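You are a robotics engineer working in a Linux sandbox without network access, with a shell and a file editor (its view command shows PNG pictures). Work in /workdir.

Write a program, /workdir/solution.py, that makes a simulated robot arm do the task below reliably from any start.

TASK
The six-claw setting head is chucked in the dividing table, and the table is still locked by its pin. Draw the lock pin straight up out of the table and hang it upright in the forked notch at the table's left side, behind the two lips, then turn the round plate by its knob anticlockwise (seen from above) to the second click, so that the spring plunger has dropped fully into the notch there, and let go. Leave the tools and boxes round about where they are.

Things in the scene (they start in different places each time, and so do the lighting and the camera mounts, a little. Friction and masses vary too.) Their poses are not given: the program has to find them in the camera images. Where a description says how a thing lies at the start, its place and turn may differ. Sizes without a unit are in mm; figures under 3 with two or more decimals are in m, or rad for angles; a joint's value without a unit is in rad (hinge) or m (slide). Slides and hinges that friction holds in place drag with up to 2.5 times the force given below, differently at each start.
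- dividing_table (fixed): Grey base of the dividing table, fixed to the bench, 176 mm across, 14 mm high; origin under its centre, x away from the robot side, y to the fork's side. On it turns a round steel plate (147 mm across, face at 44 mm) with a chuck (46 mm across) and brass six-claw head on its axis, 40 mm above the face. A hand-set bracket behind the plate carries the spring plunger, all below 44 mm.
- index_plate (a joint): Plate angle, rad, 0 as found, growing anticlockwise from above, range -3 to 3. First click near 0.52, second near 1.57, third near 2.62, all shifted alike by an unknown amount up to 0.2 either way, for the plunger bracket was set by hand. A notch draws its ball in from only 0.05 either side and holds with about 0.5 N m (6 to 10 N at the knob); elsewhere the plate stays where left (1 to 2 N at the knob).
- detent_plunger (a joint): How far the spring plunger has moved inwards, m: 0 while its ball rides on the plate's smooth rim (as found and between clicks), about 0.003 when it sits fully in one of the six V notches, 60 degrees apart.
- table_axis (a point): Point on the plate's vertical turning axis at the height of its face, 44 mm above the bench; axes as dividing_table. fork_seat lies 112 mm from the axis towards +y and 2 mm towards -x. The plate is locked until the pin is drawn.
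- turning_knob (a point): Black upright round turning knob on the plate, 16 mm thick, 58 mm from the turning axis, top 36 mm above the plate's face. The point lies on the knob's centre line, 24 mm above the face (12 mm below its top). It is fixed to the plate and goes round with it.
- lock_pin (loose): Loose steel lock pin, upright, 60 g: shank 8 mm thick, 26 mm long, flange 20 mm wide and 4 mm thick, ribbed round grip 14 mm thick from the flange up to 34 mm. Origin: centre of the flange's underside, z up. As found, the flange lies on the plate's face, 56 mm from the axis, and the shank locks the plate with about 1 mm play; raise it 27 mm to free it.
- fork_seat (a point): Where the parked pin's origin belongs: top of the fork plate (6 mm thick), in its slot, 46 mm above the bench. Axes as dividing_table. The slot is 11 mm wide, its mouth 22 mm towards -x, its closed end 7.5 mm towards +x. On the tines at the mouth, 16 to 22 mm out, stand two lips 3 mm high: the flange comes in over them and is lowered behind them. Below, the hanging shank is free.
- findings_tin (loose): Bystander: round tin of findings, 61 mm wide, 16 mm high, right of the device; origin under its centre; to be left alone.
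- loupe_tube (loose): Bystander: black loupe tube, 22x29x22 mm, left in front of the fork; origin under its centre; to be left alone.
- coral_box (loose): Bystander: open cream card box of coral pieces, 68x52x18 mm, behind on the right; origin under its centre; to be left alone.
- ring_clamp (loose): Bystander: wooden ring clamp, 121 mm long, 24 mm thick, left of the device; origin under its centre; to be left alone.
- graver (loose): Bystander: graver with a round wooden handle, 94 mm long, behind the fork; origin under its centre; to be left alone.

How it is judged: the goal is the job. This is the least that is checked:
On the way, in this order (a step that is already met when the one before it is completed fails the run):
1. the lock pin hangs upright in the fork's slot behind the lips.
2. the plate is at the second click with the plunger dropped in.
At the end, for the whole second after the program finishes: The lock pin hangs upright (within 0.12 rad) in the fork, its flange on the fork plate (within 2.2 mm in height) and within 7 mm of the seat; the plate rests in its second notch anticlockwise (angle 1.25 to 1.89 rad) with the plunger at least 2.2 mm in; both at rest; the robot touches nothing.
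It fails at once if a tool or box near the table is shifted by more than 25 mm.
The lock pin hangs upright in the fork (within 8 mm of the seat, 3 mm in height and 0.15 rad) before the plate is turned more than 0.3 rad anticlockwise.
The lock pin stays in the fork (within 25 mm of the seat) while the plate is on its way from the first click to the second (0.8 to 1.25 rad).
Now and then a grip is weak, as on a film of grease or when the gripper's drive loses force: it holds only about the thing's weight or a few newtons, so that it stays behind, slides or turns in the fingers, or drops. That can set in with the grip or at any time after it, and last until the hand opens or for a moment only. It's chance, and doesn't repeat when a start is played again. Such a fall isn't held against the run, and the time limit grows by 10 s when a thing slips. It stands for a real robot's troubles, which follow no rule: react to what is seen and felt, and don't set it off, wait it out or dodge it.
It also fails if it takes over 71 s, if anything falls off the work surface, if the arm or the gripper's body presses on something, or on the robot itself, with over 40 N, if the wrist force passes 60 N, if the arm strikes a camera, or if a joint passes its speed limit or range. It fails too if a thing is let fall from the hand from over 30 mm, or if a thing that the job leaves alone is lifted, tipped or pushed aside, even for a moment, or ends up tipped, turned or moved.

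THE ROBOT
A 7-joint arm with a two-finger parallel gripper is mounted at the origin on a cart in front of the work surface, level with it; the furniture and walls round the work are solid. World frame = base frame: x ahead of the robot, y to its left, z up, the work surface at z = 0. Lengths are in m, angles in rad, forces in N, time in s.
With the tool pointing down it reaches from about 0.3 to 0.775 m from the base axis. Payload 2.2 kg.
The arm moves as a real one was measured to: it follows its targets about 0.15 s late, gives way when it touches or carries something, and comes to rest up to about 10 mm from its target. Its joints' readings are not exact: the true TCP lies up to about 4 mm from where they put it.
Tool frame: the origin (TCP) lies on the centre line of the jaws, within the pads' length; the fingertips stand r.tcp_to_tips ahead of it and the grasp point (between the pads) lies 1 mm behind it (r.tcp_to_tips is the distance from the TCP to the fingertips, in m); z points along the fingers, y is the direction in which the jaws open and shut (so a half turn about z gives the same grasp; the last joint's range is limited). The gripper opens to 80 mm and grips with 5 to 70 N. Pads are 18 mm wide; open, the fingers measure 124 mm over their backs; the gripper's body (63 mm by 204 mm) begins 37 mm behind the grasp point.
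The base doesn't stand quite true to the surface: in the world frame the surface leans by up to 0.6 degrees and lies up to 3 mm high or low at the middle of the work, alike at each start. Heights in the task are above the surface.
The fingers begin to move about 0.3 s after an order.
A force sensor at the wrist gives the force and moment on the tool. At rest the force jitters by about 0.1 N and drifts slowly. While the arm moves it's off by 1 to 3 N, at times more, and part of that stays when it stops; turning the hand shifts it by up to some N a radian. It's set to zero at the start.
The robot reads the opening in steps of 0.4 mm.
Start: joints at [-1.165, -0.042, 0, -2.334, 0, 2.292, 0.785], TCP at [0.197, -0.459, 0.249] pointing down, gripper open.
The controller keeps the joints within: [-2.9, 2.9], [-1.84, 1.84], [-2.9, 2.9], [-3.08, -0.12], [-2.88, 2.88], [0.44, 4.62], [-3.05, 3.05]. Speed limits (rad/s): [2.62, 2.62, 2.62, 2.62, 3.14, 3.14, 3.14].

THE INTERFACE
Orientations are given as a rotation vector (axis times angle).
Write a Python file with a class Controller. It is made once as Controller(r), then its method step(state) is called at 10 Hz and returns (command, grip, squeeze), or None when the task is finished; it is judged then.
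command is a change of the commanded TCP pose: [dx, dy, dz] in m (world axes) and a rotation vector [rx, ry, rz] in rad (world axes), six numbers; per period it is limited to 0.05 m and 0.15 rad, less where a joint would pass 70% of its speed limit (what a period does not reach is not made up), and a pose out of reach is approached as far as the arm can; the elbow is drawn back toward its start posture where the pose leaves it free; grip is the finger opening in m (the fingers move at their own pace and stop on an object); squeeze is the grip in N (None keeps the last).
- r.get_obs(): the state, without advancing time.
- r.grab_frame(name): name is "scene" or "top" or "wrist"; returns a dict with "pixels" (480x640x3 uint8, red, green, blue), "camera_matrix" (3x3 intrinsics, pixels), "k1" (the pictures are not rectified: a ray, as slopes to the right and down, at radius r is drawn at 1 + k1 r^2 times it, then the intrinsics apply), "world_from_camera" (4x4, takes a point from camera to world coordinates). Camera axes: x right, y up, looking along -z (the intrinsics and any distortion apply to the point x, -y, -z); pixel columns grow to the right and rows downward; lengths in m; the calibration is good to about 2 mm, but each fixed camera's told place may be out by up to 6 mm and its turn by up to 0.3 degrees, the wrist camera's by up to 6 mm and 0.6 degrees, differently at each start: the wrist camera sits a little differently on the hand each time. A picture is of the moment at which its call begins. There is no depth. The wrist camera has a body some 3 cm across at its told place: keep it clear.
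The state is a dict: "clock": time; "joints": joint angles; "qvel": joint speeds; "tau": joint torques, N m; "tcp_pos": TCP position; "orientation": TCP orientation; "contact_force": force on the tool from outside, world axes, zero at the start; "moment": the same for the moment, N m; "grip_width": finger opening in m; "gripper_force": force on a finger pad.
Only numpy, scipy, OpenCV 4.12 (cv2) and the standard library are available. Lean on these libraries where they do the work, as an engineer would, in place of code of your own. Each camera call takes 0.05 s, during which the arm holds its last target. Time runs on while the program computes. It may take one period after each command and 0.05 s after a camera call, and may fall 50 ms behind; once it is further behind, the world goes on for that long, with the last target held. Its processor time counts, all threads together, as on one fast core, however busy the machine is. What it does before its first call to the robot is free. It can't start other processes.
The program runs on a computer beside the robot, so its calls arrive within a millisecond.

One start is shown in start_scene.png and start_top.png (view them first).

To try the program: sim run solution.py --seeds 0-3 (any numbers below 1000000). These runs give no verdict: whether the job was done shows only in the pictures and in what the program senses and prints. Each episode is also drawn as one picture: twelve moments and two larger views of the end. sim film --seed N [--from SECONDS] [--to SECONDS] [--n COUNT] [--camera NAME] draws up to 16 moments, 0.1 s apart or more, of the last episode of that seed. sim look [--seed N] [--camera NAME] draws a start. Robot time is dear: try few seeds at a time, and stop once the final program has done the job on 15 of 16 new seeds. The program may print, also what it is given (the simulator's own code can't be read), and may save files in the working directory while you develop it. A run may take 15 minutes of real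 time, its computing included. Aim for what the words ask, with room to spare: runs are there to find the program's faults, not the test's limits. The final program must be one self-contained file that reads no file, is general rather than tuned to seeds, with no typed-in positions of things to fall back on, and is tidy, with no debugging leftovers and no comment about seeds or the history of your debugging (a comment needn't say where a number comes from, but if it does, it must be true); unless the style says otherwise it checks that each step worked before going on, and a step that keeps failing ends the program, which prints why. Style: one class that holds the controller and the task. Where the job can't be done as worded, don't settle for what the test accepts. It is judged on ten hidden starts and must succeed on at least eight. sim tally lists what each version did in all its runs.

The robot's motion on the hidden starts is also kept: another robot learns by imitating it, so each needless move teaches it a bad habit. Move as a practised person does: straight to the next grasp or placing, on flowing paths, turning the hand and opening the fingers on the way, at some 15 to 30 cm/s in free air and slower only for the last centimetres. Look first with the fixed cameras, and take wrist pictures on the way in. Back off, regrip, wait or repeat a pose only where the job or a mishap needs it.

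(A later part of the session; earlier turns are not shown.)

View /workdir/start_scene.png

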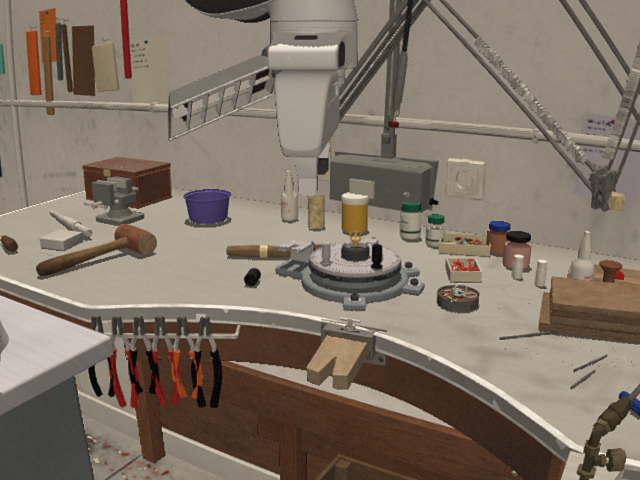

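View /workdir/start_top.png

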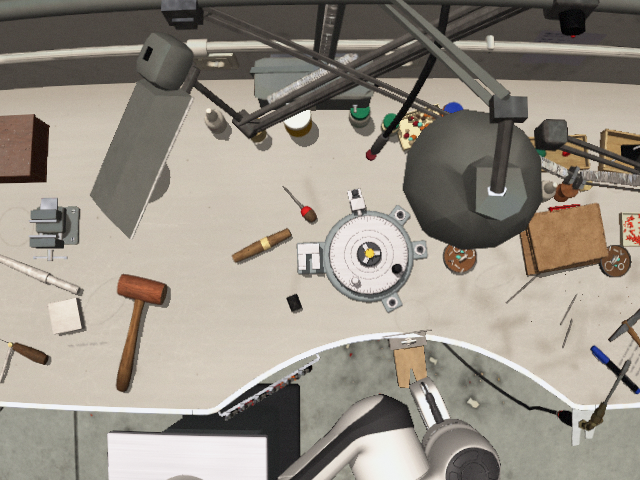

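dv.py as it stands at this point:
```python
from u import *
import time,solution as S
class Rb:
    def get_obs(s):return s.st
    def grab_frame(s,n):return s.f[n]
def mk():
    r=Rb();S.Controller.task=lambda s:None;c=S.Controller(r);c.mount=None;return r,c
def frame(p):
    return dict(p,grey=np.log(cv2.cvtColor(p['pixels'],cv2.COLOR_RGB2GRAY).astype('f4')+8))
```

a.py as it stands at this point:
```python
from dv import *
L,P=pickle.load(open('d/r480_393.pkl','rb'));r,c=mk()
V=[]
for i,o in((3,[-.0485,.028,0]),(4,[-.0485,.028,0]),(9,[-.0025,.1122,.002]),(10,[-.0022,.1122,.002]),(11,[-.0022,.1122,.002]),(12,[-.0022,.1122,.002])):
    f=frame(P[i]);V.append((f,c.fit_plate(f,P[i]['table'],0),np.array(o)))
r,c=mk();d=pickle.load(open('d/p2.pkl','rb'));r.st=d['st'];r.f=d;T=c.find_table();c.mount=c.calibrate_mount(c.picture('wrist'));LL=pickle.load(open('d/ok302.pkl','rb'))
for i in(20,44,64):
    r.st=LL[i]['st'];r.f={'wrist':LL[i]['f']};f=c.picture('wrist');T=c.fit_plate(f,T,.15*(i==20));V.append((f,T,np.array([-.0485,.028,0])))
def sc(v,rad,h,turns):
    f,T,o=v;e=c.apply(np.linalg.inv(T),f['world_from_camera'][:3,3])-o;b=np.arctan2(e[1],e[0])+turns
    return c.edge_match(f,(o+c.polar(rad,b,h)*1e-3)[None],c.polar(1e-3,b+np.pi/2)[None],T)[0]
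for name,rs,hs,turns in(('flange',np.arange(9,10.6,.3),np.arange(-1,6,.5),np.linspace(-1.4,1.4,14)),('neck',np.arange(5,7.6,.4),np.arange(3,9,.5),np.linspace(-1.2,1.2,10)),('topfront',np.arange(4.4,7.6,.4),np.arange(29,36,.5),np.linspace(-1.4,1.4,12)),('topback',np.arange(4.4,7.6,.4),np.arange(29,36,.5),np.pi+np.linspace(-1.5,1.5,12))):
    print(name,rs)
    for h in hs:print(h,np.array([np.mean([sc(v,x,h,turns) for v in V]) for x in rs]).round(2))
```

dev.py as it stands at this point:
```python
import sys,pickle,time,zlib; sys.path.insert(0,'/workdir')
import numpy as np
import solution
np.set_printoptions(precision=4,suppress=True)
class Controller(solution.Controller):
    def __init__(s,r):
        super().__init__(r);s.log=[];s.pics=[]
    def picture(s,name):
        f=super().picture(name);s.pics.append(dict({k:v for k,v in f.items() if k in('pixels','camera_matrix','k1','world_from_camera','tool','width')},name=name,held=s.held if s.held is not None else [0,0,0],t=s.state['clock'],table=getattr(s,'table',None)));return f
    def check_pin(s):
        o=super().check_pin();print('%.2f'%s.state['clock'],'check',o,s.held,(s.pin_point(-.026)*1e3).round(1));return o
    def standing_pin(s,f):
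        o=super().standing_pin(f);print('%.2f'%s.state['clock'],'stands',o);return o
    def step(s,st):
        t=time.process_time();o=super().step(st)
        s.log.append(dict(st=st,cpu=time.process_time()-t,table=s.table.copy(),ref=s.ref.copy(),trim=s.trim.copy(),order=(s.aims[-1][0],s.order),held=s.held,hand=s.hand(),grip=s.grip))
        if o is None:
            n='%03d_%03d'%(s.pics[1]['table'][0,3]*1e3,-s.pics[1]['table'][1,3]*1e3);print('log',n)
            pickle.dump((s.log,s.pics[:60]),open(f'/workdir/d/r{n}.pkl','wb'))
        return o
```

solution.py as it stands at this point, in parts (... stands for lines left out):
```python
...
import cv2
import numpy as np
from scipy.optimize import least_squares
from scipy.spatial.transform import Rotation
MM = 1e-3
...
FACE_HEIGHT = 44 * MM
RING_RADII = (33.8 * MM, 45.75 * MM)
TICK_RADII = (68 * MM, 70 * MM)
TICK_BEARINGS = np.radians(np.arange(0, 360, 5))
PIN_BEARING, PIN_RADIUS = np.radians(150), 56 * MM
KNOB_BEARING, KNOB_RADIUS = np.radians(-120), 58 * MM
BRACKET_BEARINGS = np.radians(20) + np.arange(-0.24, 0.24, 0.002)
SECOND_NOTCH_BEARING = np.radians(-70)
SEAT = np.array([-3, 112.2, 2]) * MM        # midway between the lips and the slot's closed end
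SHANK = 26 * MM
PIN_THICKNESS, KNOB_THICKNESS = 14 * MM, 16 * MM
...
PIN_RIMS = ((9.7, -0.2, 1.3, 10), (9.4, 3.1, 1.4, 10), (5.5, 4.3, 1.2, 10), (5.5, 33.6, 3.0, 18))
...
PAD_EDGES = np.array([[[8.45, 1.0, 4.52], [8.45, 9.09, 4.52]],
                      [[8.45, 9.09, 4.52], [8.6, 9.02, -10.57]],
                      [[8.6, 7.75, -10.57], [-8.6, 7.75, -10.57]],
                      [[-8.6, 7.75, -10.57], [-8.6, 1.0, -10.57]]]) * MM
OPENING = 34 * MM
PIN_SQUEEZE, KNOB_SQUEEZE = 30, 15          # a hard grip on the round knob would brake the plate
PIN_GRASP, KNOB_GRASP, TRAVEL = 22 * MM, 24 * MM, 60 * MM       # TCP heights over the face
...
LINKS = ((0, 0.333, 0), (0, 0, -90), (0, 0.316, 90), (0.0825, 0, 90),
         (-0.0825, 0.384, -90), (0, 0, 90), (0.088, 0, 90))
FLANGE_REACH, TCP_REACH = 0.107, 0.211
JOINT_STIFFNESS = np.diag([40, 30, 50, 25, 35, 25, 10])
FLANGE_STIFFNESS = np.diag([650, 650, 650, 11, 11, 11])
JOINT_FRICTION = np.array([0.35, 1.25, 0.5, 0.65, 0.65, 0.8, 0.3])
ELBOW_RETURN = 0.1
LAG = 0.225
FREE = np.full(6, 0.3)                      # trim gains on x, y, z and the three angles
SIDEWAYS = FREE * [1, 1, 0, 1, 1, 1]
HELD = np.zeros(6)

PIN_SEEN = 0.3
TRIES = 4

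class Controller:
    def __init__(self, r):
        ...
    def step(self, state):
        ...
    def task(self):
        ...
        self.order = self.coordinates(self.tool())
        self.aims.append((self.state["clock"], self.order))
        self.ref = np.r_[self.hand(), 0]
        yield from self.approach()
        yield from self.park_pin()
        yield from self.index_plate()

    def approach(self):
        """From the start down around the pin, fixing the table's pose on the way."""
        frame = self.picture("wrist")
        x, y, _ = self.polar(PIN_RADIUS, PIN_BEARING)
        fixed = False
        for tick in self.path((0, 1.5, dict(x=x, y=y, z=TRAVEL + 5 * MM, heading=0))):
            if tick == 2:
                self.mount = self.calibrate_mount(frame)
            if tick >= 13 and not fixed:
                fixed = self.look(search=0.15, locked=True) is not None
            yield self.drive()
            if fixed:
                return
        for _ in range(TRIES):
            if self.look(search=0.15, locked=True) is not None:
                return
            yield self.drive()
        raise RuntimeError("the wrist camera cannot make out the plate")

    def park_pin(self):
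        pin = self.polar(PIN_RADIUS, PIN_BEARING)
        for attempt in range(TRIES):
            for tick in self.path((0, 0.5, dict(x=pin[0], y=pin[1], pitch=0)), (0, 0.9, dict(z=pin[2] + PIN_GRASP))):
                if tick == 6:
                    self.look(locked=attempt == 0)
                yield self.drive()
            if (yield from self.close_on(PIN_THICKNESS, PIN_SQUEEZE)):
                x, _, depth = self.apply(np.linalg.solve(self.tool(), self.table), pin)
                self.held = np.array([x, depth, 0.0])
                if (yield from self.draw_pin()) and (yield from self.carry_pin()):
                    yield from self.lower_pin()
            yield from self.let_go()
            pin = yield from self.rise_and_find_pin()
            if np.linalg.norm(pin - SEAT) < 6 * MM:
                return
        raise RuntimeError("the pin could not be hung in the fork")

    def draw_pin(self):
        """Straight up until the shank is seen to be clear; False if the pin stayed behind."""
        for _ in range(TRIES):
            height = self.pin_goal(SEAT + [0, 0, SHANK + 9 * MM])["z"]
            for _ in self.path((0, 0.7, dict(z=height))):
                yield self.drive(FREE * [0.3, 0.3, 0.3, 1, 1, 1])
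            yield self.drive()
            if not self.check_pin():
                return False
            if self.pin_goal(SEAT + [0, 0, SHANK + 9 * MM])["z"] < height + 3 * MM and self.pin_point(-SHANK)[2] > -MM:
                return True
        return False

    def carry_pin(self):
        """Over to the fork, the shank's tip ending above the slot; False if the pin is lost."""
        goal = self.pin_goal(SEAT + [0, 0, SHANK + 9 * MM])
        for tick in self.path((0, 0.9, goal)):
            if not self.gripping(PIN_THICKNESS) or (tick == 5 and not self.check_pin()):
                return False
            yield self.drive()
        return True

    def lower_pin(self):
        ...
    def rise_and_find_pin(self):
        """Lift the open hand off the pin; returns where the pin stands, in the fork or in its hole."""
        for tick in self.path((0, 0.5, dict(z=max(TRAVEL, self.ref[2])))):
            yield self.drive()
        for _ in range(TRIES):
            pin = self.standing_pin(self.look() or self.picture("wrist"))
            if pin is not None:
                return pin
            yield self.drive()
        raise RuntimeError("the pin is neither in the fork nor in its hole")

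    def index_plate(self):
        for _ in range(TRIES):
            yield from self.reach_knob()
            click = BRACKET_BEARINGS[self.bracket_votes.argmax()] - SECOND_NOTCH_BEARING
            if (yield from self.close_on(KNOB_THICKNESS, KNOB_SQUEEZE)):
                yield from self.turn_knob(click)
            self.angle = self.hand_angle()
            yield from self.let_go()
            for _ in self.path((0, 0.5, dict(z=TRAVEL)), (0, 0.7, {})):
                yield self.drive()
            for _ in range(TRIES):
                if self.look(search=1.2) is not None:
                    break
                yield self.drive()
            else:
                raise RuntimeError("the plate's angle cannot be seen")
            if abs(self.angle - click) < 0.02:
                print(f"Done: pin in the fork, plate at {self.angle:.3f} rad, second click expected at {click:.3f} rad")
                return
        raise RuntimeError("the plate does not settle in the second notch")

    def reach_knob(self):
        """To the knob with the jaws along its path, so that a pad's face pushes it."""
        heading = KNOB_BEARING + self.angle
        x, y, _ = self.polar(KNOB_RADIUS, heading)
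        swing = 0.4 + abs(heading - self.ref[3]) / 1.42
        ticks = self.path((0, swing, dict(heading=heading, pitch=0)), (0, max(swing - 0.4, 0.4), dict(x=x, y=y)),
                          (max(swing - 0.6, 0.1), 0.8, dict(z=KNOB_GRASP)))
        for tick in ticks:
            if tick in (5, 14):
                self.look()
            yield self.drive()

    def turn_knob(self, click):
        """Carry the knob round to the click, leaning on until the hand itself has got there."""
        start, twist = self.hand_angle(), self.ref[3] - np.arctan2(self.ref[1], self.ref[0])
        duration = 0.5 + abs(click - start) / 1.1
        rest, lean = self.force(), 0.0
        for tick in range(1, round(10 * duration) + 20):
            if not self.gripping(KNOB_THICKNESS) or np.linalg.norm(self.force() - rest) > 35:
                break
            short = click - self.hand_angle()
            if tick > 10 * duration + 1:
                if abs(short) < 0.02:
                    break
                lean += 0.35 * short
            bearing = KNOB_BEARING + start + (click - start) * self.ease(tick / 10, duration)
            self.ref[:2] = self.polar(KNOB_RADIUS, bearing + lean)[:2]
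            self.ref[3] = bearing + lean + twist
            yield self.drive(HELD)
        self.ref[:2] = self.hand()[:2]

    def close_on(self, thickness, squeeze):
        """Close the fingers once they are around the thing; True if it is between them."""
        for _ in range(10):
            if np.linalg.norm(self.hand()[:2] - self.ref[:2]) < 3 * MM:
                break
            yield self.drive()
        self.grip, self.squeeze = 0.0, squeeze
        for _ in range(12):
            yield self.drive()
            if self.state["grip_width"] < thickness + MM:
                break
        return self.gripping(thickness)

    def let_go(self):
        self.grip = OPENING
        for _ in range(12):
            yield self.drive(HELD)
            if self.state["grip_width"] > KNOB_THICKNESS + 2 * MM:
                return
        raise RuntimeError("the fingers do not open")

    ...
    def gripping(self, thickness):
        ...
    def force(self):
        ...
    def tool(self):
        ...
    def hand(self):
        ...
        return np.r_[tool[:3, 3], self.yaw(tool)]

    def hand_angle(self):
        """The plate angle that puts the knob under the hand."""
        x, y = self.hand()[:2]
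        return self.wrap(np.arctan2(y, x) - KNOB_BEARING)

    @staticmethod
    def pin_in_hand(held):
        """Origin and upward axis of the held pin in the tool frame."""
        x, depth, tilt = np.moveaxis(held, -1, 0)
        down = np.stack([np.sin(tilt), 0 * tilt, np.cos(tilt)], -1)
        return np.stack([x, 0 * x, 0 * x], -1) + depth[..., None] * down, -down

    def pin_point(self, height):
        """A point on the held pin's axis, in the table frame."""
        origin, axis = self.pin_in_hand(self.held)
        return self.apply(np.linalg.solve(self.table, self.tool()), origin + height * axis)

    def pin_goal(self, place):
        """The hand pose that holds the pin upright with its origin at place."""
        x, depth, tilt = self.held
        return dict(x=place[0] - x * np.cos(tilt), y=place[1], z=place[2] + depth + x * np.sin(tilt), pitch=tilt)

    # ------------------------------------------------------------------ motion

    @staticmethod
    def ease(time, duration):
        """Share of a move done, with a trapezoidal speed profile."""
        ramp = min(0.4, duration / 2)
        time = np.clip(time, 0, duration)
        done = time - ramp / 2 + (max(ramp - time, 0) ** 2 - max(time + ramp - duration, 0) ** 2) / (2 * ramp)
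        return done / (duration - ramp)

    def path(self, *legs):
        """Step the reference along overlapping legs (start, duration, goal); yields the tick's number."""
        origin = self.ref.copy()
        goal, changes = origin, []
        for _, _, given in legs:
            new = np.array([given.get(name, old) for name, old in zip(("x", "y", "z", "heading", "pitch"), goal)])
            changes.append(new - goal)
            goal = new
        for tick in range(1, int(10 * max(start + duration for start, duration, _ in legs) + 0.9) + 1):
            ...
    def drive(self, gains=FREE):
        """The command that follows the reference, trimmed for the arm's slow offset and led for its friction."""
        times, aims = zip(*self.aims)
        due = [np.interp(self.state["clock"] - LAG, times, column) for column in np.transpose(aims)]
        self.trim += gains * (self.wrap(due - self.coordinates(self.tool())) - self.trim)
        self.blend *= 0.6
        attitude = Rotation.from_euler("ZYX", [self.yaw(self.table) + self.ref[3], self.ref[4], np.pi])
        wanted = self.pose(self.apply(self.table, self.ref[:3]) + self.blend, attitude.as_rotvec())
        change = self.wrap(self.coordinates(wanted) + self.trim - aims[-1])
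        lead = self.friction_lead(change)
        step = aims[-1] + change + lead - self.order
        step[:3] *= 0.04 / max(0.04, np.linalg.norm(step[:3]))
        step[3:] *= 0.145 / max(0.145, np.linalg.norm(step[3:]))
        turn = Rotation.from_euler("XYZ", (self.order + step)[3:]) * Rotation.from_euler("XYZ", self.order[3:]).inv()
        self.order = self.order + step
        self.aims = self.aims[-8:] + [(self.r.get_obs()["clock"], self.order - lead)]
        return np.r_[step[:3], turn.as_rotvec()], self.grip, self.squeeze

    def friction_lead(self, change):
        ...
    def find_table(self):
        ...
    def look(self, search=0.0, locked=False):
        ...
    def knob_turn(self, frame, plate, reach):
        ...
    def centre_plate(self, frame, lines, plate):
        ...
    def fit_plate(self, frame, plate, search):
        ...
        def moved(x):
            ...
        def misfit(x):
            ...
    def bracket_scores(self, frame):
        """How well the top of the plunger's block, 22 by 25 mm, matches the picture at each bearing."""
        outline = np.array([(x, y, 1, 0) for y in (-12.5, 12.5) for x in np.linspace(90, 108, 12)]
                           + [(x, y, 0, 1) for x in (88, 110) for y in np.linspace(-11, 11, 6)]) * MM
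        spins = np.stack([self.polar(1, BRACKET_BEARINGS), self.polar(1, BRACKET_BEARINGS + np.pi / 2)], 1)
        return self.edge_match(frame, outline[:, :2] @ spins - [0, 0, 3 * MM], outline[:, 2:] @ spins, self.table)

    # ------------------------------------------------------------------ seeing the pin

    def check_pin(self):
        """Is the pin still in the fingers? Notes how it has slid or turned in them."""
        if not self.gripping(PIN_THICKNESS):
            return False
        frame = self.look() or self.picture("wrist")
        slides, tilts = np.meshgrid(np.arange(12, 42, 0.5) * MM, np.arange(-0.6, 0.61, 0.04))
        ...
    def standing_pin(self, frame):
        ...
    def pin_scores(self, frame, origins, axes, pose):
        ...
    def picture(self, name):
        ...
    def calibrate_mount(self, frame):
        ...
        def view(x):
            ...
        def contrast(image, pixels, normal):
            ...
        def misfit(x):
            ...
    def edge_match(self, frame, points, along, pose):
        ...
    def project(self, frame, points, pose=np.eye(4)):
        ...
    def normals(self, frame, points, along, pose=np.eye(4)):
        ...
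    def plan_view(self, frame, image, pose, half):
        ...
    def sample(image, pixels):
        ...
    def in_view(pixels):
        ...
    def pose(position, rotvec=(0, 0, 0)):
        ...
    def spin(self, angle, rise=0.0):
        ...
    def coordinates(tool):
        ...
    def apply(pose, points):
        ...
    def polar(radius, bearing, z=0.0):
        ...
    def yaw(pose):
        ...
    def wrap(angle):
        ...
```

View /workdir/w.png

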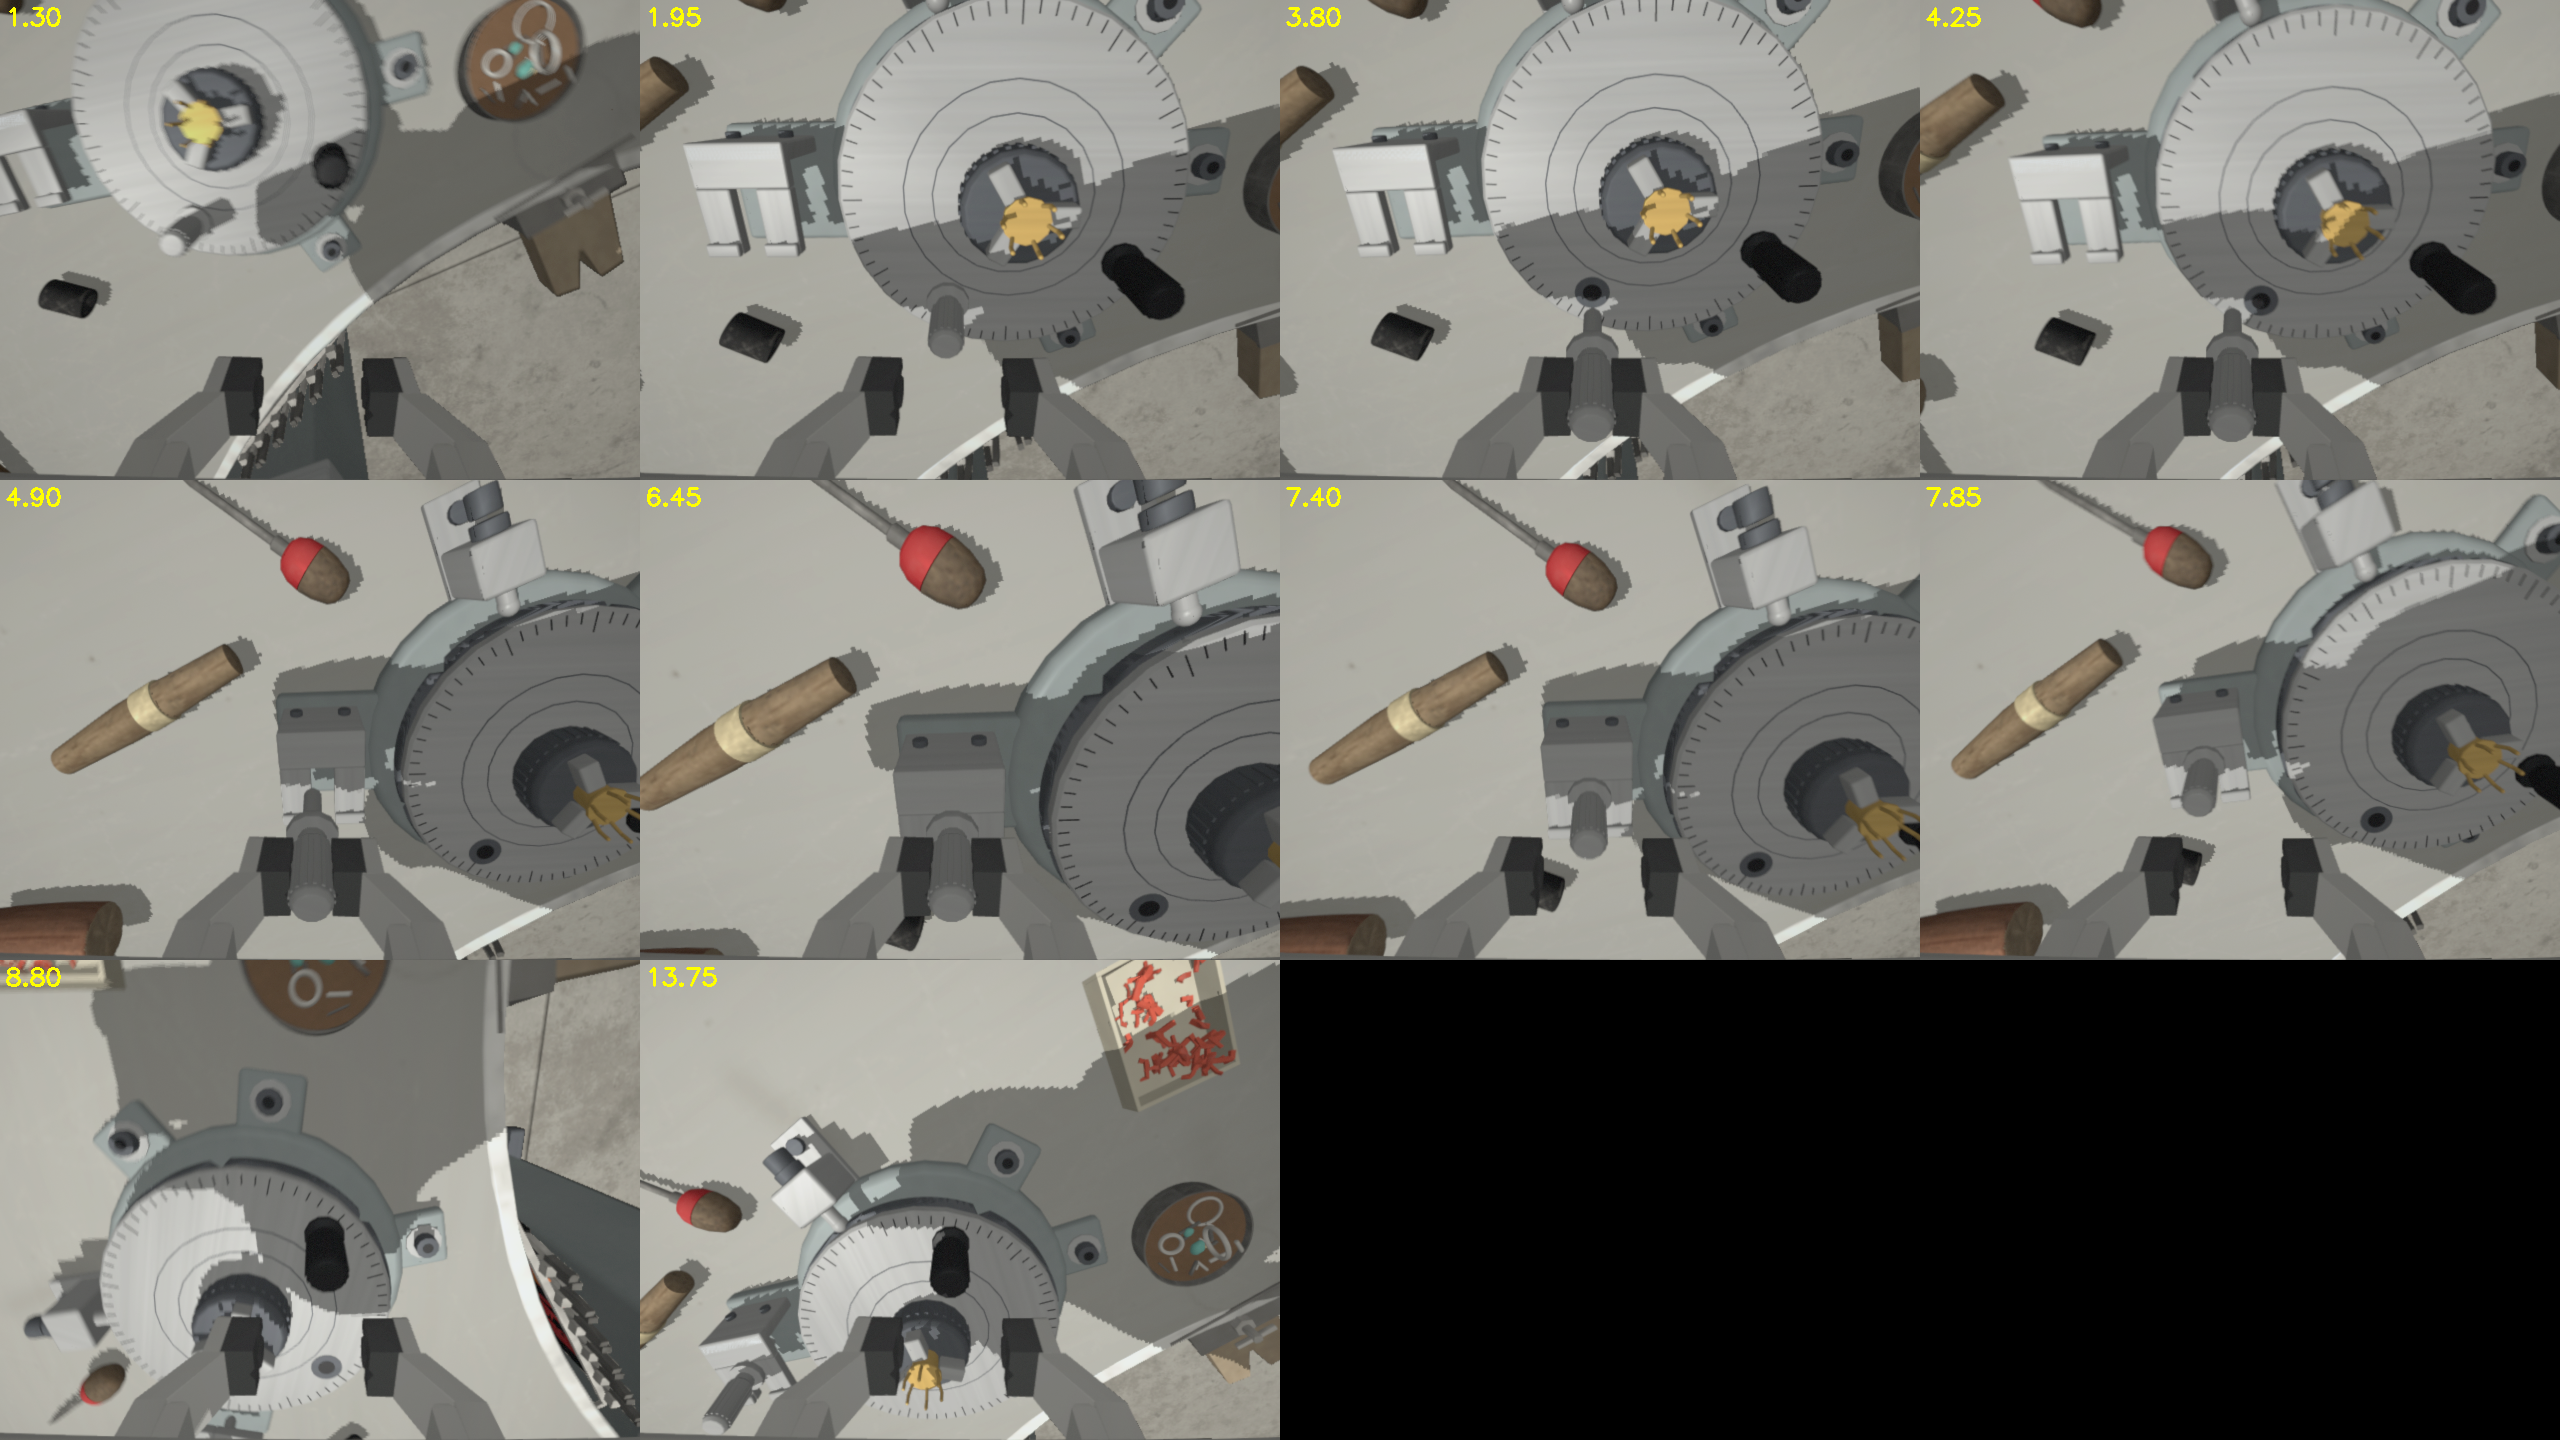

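```bash
cd /workdir; cat > a.py <<'E'
from dv import *
r,c=mk();rows=[]
for n,b in(('467_302',.521),('481_257',.389)):
    L,P=pickle.load(open(f'd/r{n}.pkl','rb'));ims=[]
    for p in (P[6],P[7],P[8],P[9],P[-1]):
        f=frame(p);ang=1.65*(p is P[-1]);pl=c.fit_plate(f,p['table']@c.spin(ang),1.2 if ang else 0);T=pl@c.spin(-c.wrap(c.yaw(pl)-c.yaw(p['table'])))
        im=c.sample(f['pixels'],c.project(f,np.stack([*np.mgrid[.135:.06:750j,.018:-.018:360j],np.zeros((750,360))-.011],-1),T@c.spin(b))).copy();im=(255*(im/255.)**.6).astype('u1');im[50::100,::6]=(255,0,0);im[::6,180]=(255,0,0);ims.append(im)
    rows.append(np.hstack(ims))
save('o.png',np.vstack(rows))
# response of the hand to its aims
for n in('467_302','481_257'):
    L,P=pickle.load(open(f'd/r{n}.pkl','rb'));L=[l for l in L if l['st']['clock']<10]
    t=np.array([l['st']['clock'] for l in L]);to=np.array([l['order'][0] for l in L]);M=np.array([l['st']['tcp_pos'] for l in L])
    A=np.array([c.apply(l['table'],l['ref'][:3])+l['trim'][:3] for l in L]);k=t>2.2
    for j in range(3):
        X=np.stack([np.interp(t-d,to,A[:,j]) for d in(.1,.2,.3,.4,.5)],1);y=M[:,j]-X[:,1]
        w=np.linalg.lstsq(np.c_[(X-X[:,1:2])[:,[0,2,3,4]],t*0+1][k],y[k],rcond=None)[0];print(j,w,(y-np.c_[(X-X[:,1:2])[:,[0,2,3,4]],t*0+1]@w)[k].std(),[round((M[:,j]-np.interp(t-d,to,A[:,j]))[k].std()*1e3,1) for d in(.2,.225,.25,.275,.3)])
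E
python3 a.py
```

View /workdir/o.png

```text
0 [-0.2429  0.4227  0.3786 -0.4305 -0.0013] 0.001770237042055341 [np.float64(1.9), np.float64(1.9), np.float64(1.9), np.float64(2.1), np.float64(2.3)]
1 [-0.0491  0.4859  0.1522 -0.1618  0.    ] 0.0010590556143958412 [np.float64(2.6), np.float64(1.4), np.float64(1.4), np.float64(2.7), np.float64(4.2)]
2 [-0.0548  0.298   0.8133 -0.4712 -0.0007] 0.0009997414111690337 [np.float64(3.0), np.float64(2.2), np.float64(1.5), np.float64(1.4), np.float64(1.8)]
0 [-0.1152  0.3729  0.2376 -0.1984 -0.0016] 0.0018366197683045507 [np.float64(2.4), np.float64(2.0), np.float64(1.9), np.float64(2.3), np.float64(2.9)]
1 [-0.0741  0.5966  0.0145 -0.1183  0.0001] 0.0011404352947412542 [np.float64(2.3), np.float64(1.4), np.float64(1.4), np.float64(2.4), np.float64(3.7)]
2 [ 0.0091  0.5721  0.5989 -0.3955 -0.0003] 0.0012922545705567258 [np.float64(3.1), np.float64(2.3), np.float64(1.7), np.float64(1.5), np.float64(1.9)]
```

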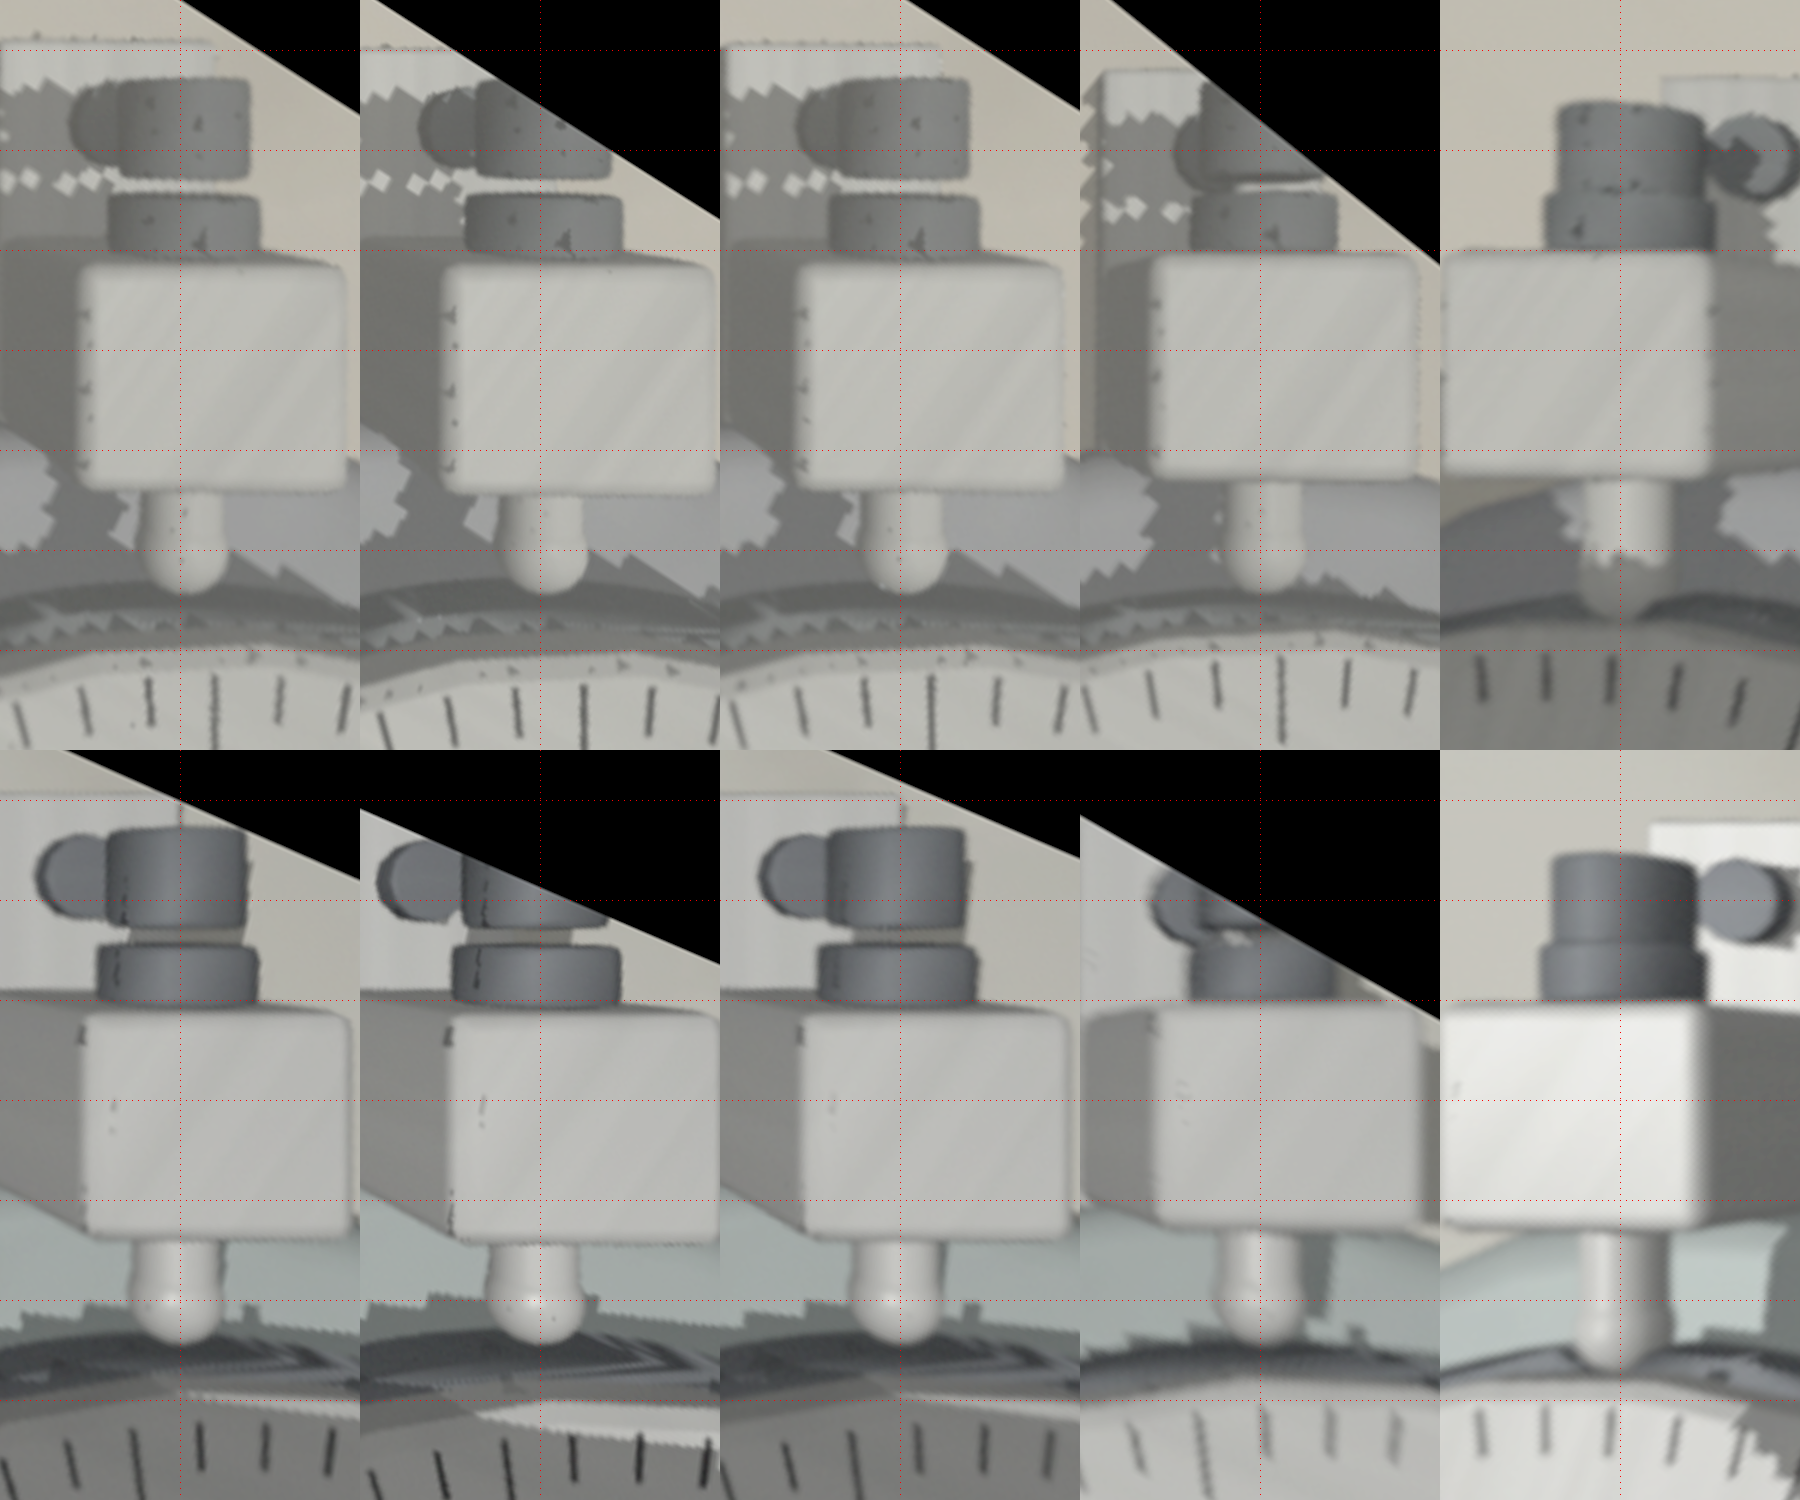

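```bash
cd /workdir; python3 - <<'E'
s=open('solution.py').read()
def rep(a,b,n=1):
    global s
    assert s.count(a)>=1,a
    s=s.replace(a,b)
def between(a,b,new):
    global s
    i=s.index(a);j=s.index(b,i);s=s[:i]+new+s[j:]
rep("LAG = 0.225\n","LAGS = (0.235, 0.235, 0.26, 0.235, 0.235, 0.235)\n")
rep('''due = [np.interp(self.state["clock"] - LAG, times, column) for column in np.transpose(aims)]''','''due = [np.interp(self.state["clock"] - lag, times, column) for lag, column in zip(LAGS, np.transpose(aims))]
        speed = np.linalg.norm(aims[-1][:3] - due[:3]) / LAGS[0]
        gains = gains / (1 + speed / 0.08)''')
between("    @staticmethod\n    def ease","    def path(",'''    @staticmethod
    def ease(time, duration):
        """Share of a move done: steady speed between two cosine ramps."""
        ramp = min(0.5, duration / 2)

        def run_up(t):
            t = max(t, 0.0)
            return t - ramp / 2 if t > ramp else (t - ramp / np.pi * np.sin(np.pi * t / ramp)) / 2

        return (run_up(time) - run_up(time - duration + ramp)) / (duration - ramp)

''')
between("    def approach(","    def draw_pin(",'''    def approach(self):
        """From the start down around the pin, fixing the table's pose on the way."""
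        frame = self.picture("wrist")
        x, y, _ = self.polar(PIN_RADIUS, PIN_BEARING)
        for tick in self.path((0, 1.6, dict(x=x, y=y, z=TRAVEL + 10 * MM, heading=0)), (1.2, 1.1, dict(z=PIN_GRASP))):
            if tick == 2:
                self.mount = self.calibrate_mount(frame)
            if tick == 16:
                yield from self.search_plate(0.15, locked=True)
            yield self.drive()

    def search_plate(self, search, locked=False):
        for _ in range(2 * TRIES):
            frame = self.look(search, locked)
            if frame:
                return frame
            yield self.drive()
        raise RuntimeError("the wrist camera cannot make out the plate")

    def park_pin(self):
        pin = self.polar(PIN_RADIUS, PIN_BEARING)
        for attempt in range(TRIES):
            if attempt:
                for _ in self.path((0, 0.6, dict(x=pin[0], y=pin[1], pitch=0)), (0.3, 0.7, dict(z=pin[2] + PIN_GRASP))):
                    yield self.drive()
            if (yield from self.close_on(PIN_THICKNESS, PIN_SQUEEZE, locked=attempt == 0)):
                x, _, depth = self.apply(np.linalg.solve(self.tool(), self.table), pin)
                self.held = np.array([x, depth, 0.0])
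                if (yield from self.draw_pin()) and (yield from self.carry_pin()):
                    yield from self.lower_pin()
            yield from self.let_go()
            pin = yield from self.rise_and_find_pin()
            if np.linalg.norm(pin - SEAT) < 6 * MM:
                return
        raise RuntimeError("the pin could not be hung in the fork")

''')
rep("def close_on(self, thickness, squeeze):","def close_on(self, thickness, squeeze, locked=False):")
rep('''        for _ in range(12):
            yield self.drive()
            if self.state["grip_width"] < thickness + MM:''','''        for tick in range(12):
            if tick == 3:
                self.look(locked=locked)
            yield self.drive()
            if self.state["grip_width"] < thickness + MM:''')
between("    def index_plate(","    def reach_knob(",'''    def index_plate(self):
        for _ in range(TRIES):
            yield from self.reach_knob()
            bracket = BRACKET_BEARINGS[self.bracket_votes.argmax()]
            click = bracket - SECOND_NOTCH_BEARING
            if (yield from self.close_on(KNOB_THICKNESS, KNOB_SQUEEZE)):
                yield from self.turn_knob(click)
            self.angle = self.hand_angle()
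            yield from self.let_go()
            for _ in self.path((0, 0.6, dict(z=TRAVEL)), (0, 0.8, {})):
                yield self.drive()
            frame = yield from self.search_plate(1.2)
            drop = self.plunger_drop(frame, bracket)
            if abs(self.angle - click) < (0.04 if drop > 2 * MM else 0.015):
                print(f"Done: pin in the fork, plate at {self.angle:.3f} rad (click expected at {click:.3f}), "
                      f"plunger {drop / MM:.1f} mm in")
                return
        raise RuntimeError("the plate does not settle in the second notch")

''')
rep("swing = 0.4 + abs(heading - self.ref[3]) / 1.42","swing = 0.5 + abs(heading - self.ref[3]) / 1.42")
rep("(max(swing - 0.6, 0.1), 0.8, dict(z=KNOB_GRASP))","(max(swing - 0.7, 0.1), 0.9, dict(z=KNOB_GRASP))")
rep("if tick in (5, 14):","if tick == 15:")
between("    def turn_knob(","    def close_on(",'''    def turn_knob(self, click):
        """Carry the knob round to the click, leaning ahead by as much as the plate's drag holds the arm back."""
        start, twist = self.hand_angle(), self.ref[3] - np.arctan2(self.ref[1], self.ref[0])
        duration = 0.5 + abs(click - start) / 1.1
        rest, lean = self.force(), 0.0

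        def planned(time):
            return start + (click - start) * self.ease(time, duration)

        for tick in range(1, round(10 * duration) + 20):
            if not self.gripping(KNOB_THICKNESS) or np.linalg.norm(self.force() - rest) > 35:
                break
            if (click - self.hand_angle()) * np.sign(click - start) < 0.02:
                break
            behind = planned(tick / 10 - 0.1 - LAGS[0]) - self.hand_angle()
            lean = np.clip(lean + 0.3 * np.clip(behind, -0.07, 0.07), -0.3, 0.3)
            self.ref[:2] = self.polar(KNOB_RADIUS, KNOB_BEARING + planned(tick / 10) + lean)[:2]
            self.ref[3] = KNOB_BEARING + planned(tick / 10) + twist
            yield self.drive(HELD)
        self.ref[:2] = self.hand()[:2]

''')
rep('''    # ------------------------------------------------------------------ seeing the pin
''','''    def plunger_drop(self, frame, bracket):
        """How far the plunger has moved in, from the rim of the dark cap on its outer end."""
        drops, turns = np.arange(-1, 4.5, 0.1) * MM, np.linspace(-1.2, 1.2, 15)
        rim = np.stack([0 * turns, np.sin(turns), np.cos(turns)], -1) * CAP_RADIUS + CAP_END
        points, pose = rim - drops[:, None, None] * [1, 0, 0], self.table @ self.spin(bracket)
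        inside, outside = (self.sample(frame["grey"], self.project(frame, points + [shift, 0, 0], pose))
                           for shift in (-0.5 * MM, 0.5 * MM))
        return drops[(outside - inside).mean(1).argmax()]

    # ------------------------------------------------------------------ seeing the pin
''')
rep("SEAT = np","CAP_END, CAP_RADIUS = np.array([127, 0, -11]) * MM, 6.3 * MM     # plunger riding on the rim\nSEAT = np")
rep("(0, 0.9, goal)","(0, 1.0, goal)")
rep("for tick in self.path((0, 0.5, dict(z=max(TRAVEL, self.ref[2])))):","for _ in self.path((0, 0.6, dict(z=max(TRAVEL, self.ref[2])))):")
open('solution.py','w').write(s)
E
cat > a.py <<'E'
from dv import *
r,c=mk()
for n,b in(('467_302',.521),('481_257',.389),('480_393',.479)):
    L,P=pickle.load(open(f'd/r{n}.pkl','rb'))
    for p in (P[6],P[8],P[-1]):
        f=frame(p);ang=1.65*(p is P[-1]);pl=c.fit_plate(f,p['table']@c.spin(ang),1.2 if ang else 0);c.table=pl@c.spin(-c.wrap(c.yaw(pl)-c.yaw(p['table'])))
        print(n,p['t'],round(c.plunger_drop(f,b)*1e3,1))
E
python3 a.py; sim run dev.py --seeds 3-10 | grep -v drawn | tee out
```

```text
467_302 4.9667 -0.1
467_302 7.3667 -0.0
467_302 13.8167 3.2
481_257 4.9 1.1
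481_257 7.4 -0.1
481_257 13.75 3.1
480_393 4.3 -1.0
480_393 5.8 -0.0
480_393 17.65 0.3
seed 3: ran (15.16 s, 0.06 s of it while the program computed)
  peaks (forces smoothed over 0.04 s; joint_speed as a share of its limit): {'wrist_N': 20.95, 'joint_speed': 0.39}
  printed:
    3.86 check True [-0.0007  0.0212  0.    ] [-49.7  26.5  14.7]
    4.31 check True [-0.0007  0.0212  0.    ] [-45.7  36.9  11.3]
    5.06 check True [-0.0007  0.0212  0.    ] [ -2.4 113.8  10.6]
    6.81 check True [-0.0007  0.0212  0.    ] [ -2.1 111.4 -24. ]
    7.86 stands [-0.002   0.1117  0.002 ]
    Done: pin in the fork, plate at 1.410 rad (click expected at 1.415), plunger 3.8 mm in
    log 512_366
seed 4: ran (15.15 s, 0.05 s of it while the program computed)
  peaks (forces smoothed over 0.04 s; joint_speed as a share of its limit): {'wrist_N': 21.6, 'joint_speed': 0.39}
  printed:
    3.85 check True [-0.0015  0.0213  0.    ] [-49.8  27.2  14.5]
    4.30 check True [-0.0015  0.0213  0.    ] [-48.4  36.   11.9]
    5.05 check True [-0.0015  0.0213  0.    ] [ -2.4 113.8   9.2]
    6.70 check True [-0.0015  0.0213  0.    ] [ -1.8 111.6 -24. ]
    7.75 stands [-0.0015  0.1122  0.002 ]
    Done: pin in the fork, plate at 1.616 rad (click expected at 1.613), plunger 3.8 mm in
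    log 488_276
seed 5: ran (15.15 s, 0.05 s of it while the program computed)
  peaks (forces smoothed over 0.04 s; joint_speed as a share of its limit): {'wrist_N': 19.21, 'joint_speed': 0.39}
  printed:
    3.85 check True [-0.0011  0.0211  0.    ] [-49.7  27.2  14.5]
    4.30 check True [-0.0011  0.0211  0.    ] [-47.4  36.7  11.7]
    5.05 check True [-0.0011  0.0211  0.    ] [ -2.9 114.5  10.3]
    6.80 check True [-0.0011  0.018  -0.04  ] [ -4.1 111.5 -22.1]
    7.85 stands [-0.0035  0.1117  0.002 ]
    Done: pin in the fork, plate at 1.395 rad (click expected at 1.399), plunger 3.5 mm in
    log 470_326
seed 6: ran (16.0 s)
  peaks (forces smoothed over 0.04 s; joint_speed as a share of its limit): {'wrist_N': 14.41, 'joint_speed': 0.39}
  printed:
    3.80 check True [-0.0009  0.021   0.    ] [-49.2  27.1  14.4]
    4.25 check True [-0.0009  0.021   0.    ] [-47.1  36.6  11.7]
    5.00 check True [-0.0009  0.021   0.    ] [ -2.7 114.6  10. ]
    6.65 check True [-0.0009  0.021   0.    ] [ -2.  111.6 -24. ]
    7.70 stands [-0.002   0.1117  0.002 ]
    Done: pin in the fork, plate at 1.768 rad (click expected at 1.771), plunger 3.6 mm in
    log 485_291
seed 7: ran (16.8 s)
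  peaks (forces smoothed over 0.04 s; joint_speed as a share of its limit): {'wrist_N': 19.73, 'joint_speed': 0.39}
  printed:
    3.80 check True [-0.001  0.021  0.   ] [-48.9  27.3  14.3]
    4.25 check True [-0.001  0.021  0.   ] [-47.8  36.2  11.8]
    5.00 check True [-0.001  0.021  0.   ] [ -2.3 114.3   8.8]
    6.65 check True [-0.001  0.021  0.   ] [ -2.  111.6 -24. ]
    7.70 stands [-0.002   0.1117  0.002 ]
    Done: pin in the fork, plate at 1.492 rad (click expected at 1.499), plunger 3.7 mm in
    log 504_232
seed 8: ran (15.0 s)
  peaks (forces smoothed over 0.04 s; joint_speed as a share of its limit): {'wrist_N': 21.54, 'joint_speed': 0.39}
  printed:
    3.80 check True [-0.0015  0.0209  0.    ] [-49.7  27.6  14.3]
    4.25 check True [-0.0015  0.0209  0.    ] [-48.7  35.9  11.9]
    5.00 check True [-0.0015  0.0209  0.    ] [ -2.2 114.4   8.8]
    6.65 check True [-0.0015  0.0209  0.    ] [ -1.8 111.5 -24. ]
    7.70 stands [-0.002   0.1117  0.002 ]
    Done: pin in the fork, plate at 1.519 rad (click expected at 1.521), plunger 3.8 mm in
    log 500_278
seed 9: ran (15.05 s, 0.05 s of it while the program computed)
  peaks (forces smoothed over 0.04 s; joint_speed as a share of its limit): {'wrist_N': 21.15, 'joint_speed': 0.39}
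  printed:
    3.85 check True [-0.0016  0.021   0.    ] [-50.6  26.9  14. ]
    4.30 check True [-0.0016  0.021   0.    ] [-49.5  36.   11.8]
    5.05 check True [-0.0016  0.021   0.    ] [ -2.3 115.2  10.1]
    6.70 check True [-0.0016  0.021   0.    ] [ -2.5 111.6 -23.9]
    7.75 stands [-0.0025  0.1117  0.002 ]
    Done: pin in the fork, plate at 1.397 rad (click expected at 1.391), plunger 3.8 mm in
    log 474_289
seed 10: ran (15.1 s)
  peaks (forces smoothed over 0.04 s; joint_speed as a share of its limit): {'wrist_N': 16.53, 'joint_speed': 0.39}
  printed:
    3.80 check True [-0.0013  0.0211  0.    ] [-49.8  26.8  14.2]
    4.25 check True [-0.0013  0.0211  0.    ] [-48.5  36.   11.9]
    5.00 check True [-0.0013  0.0211  0.    ] [ -2.5 114.2   9.6]
    6.65 check True [-0.0013  0.0211  0.    ] [ -2.1 111.7 -24. ]
    7.70 stands [-0.002   0.1122  0.002 ]
    Done: pin in the fork, plate at 1.578 rad (click expected at 1.575), plunger 3.7 mm in
    log 482_269
8 run
```

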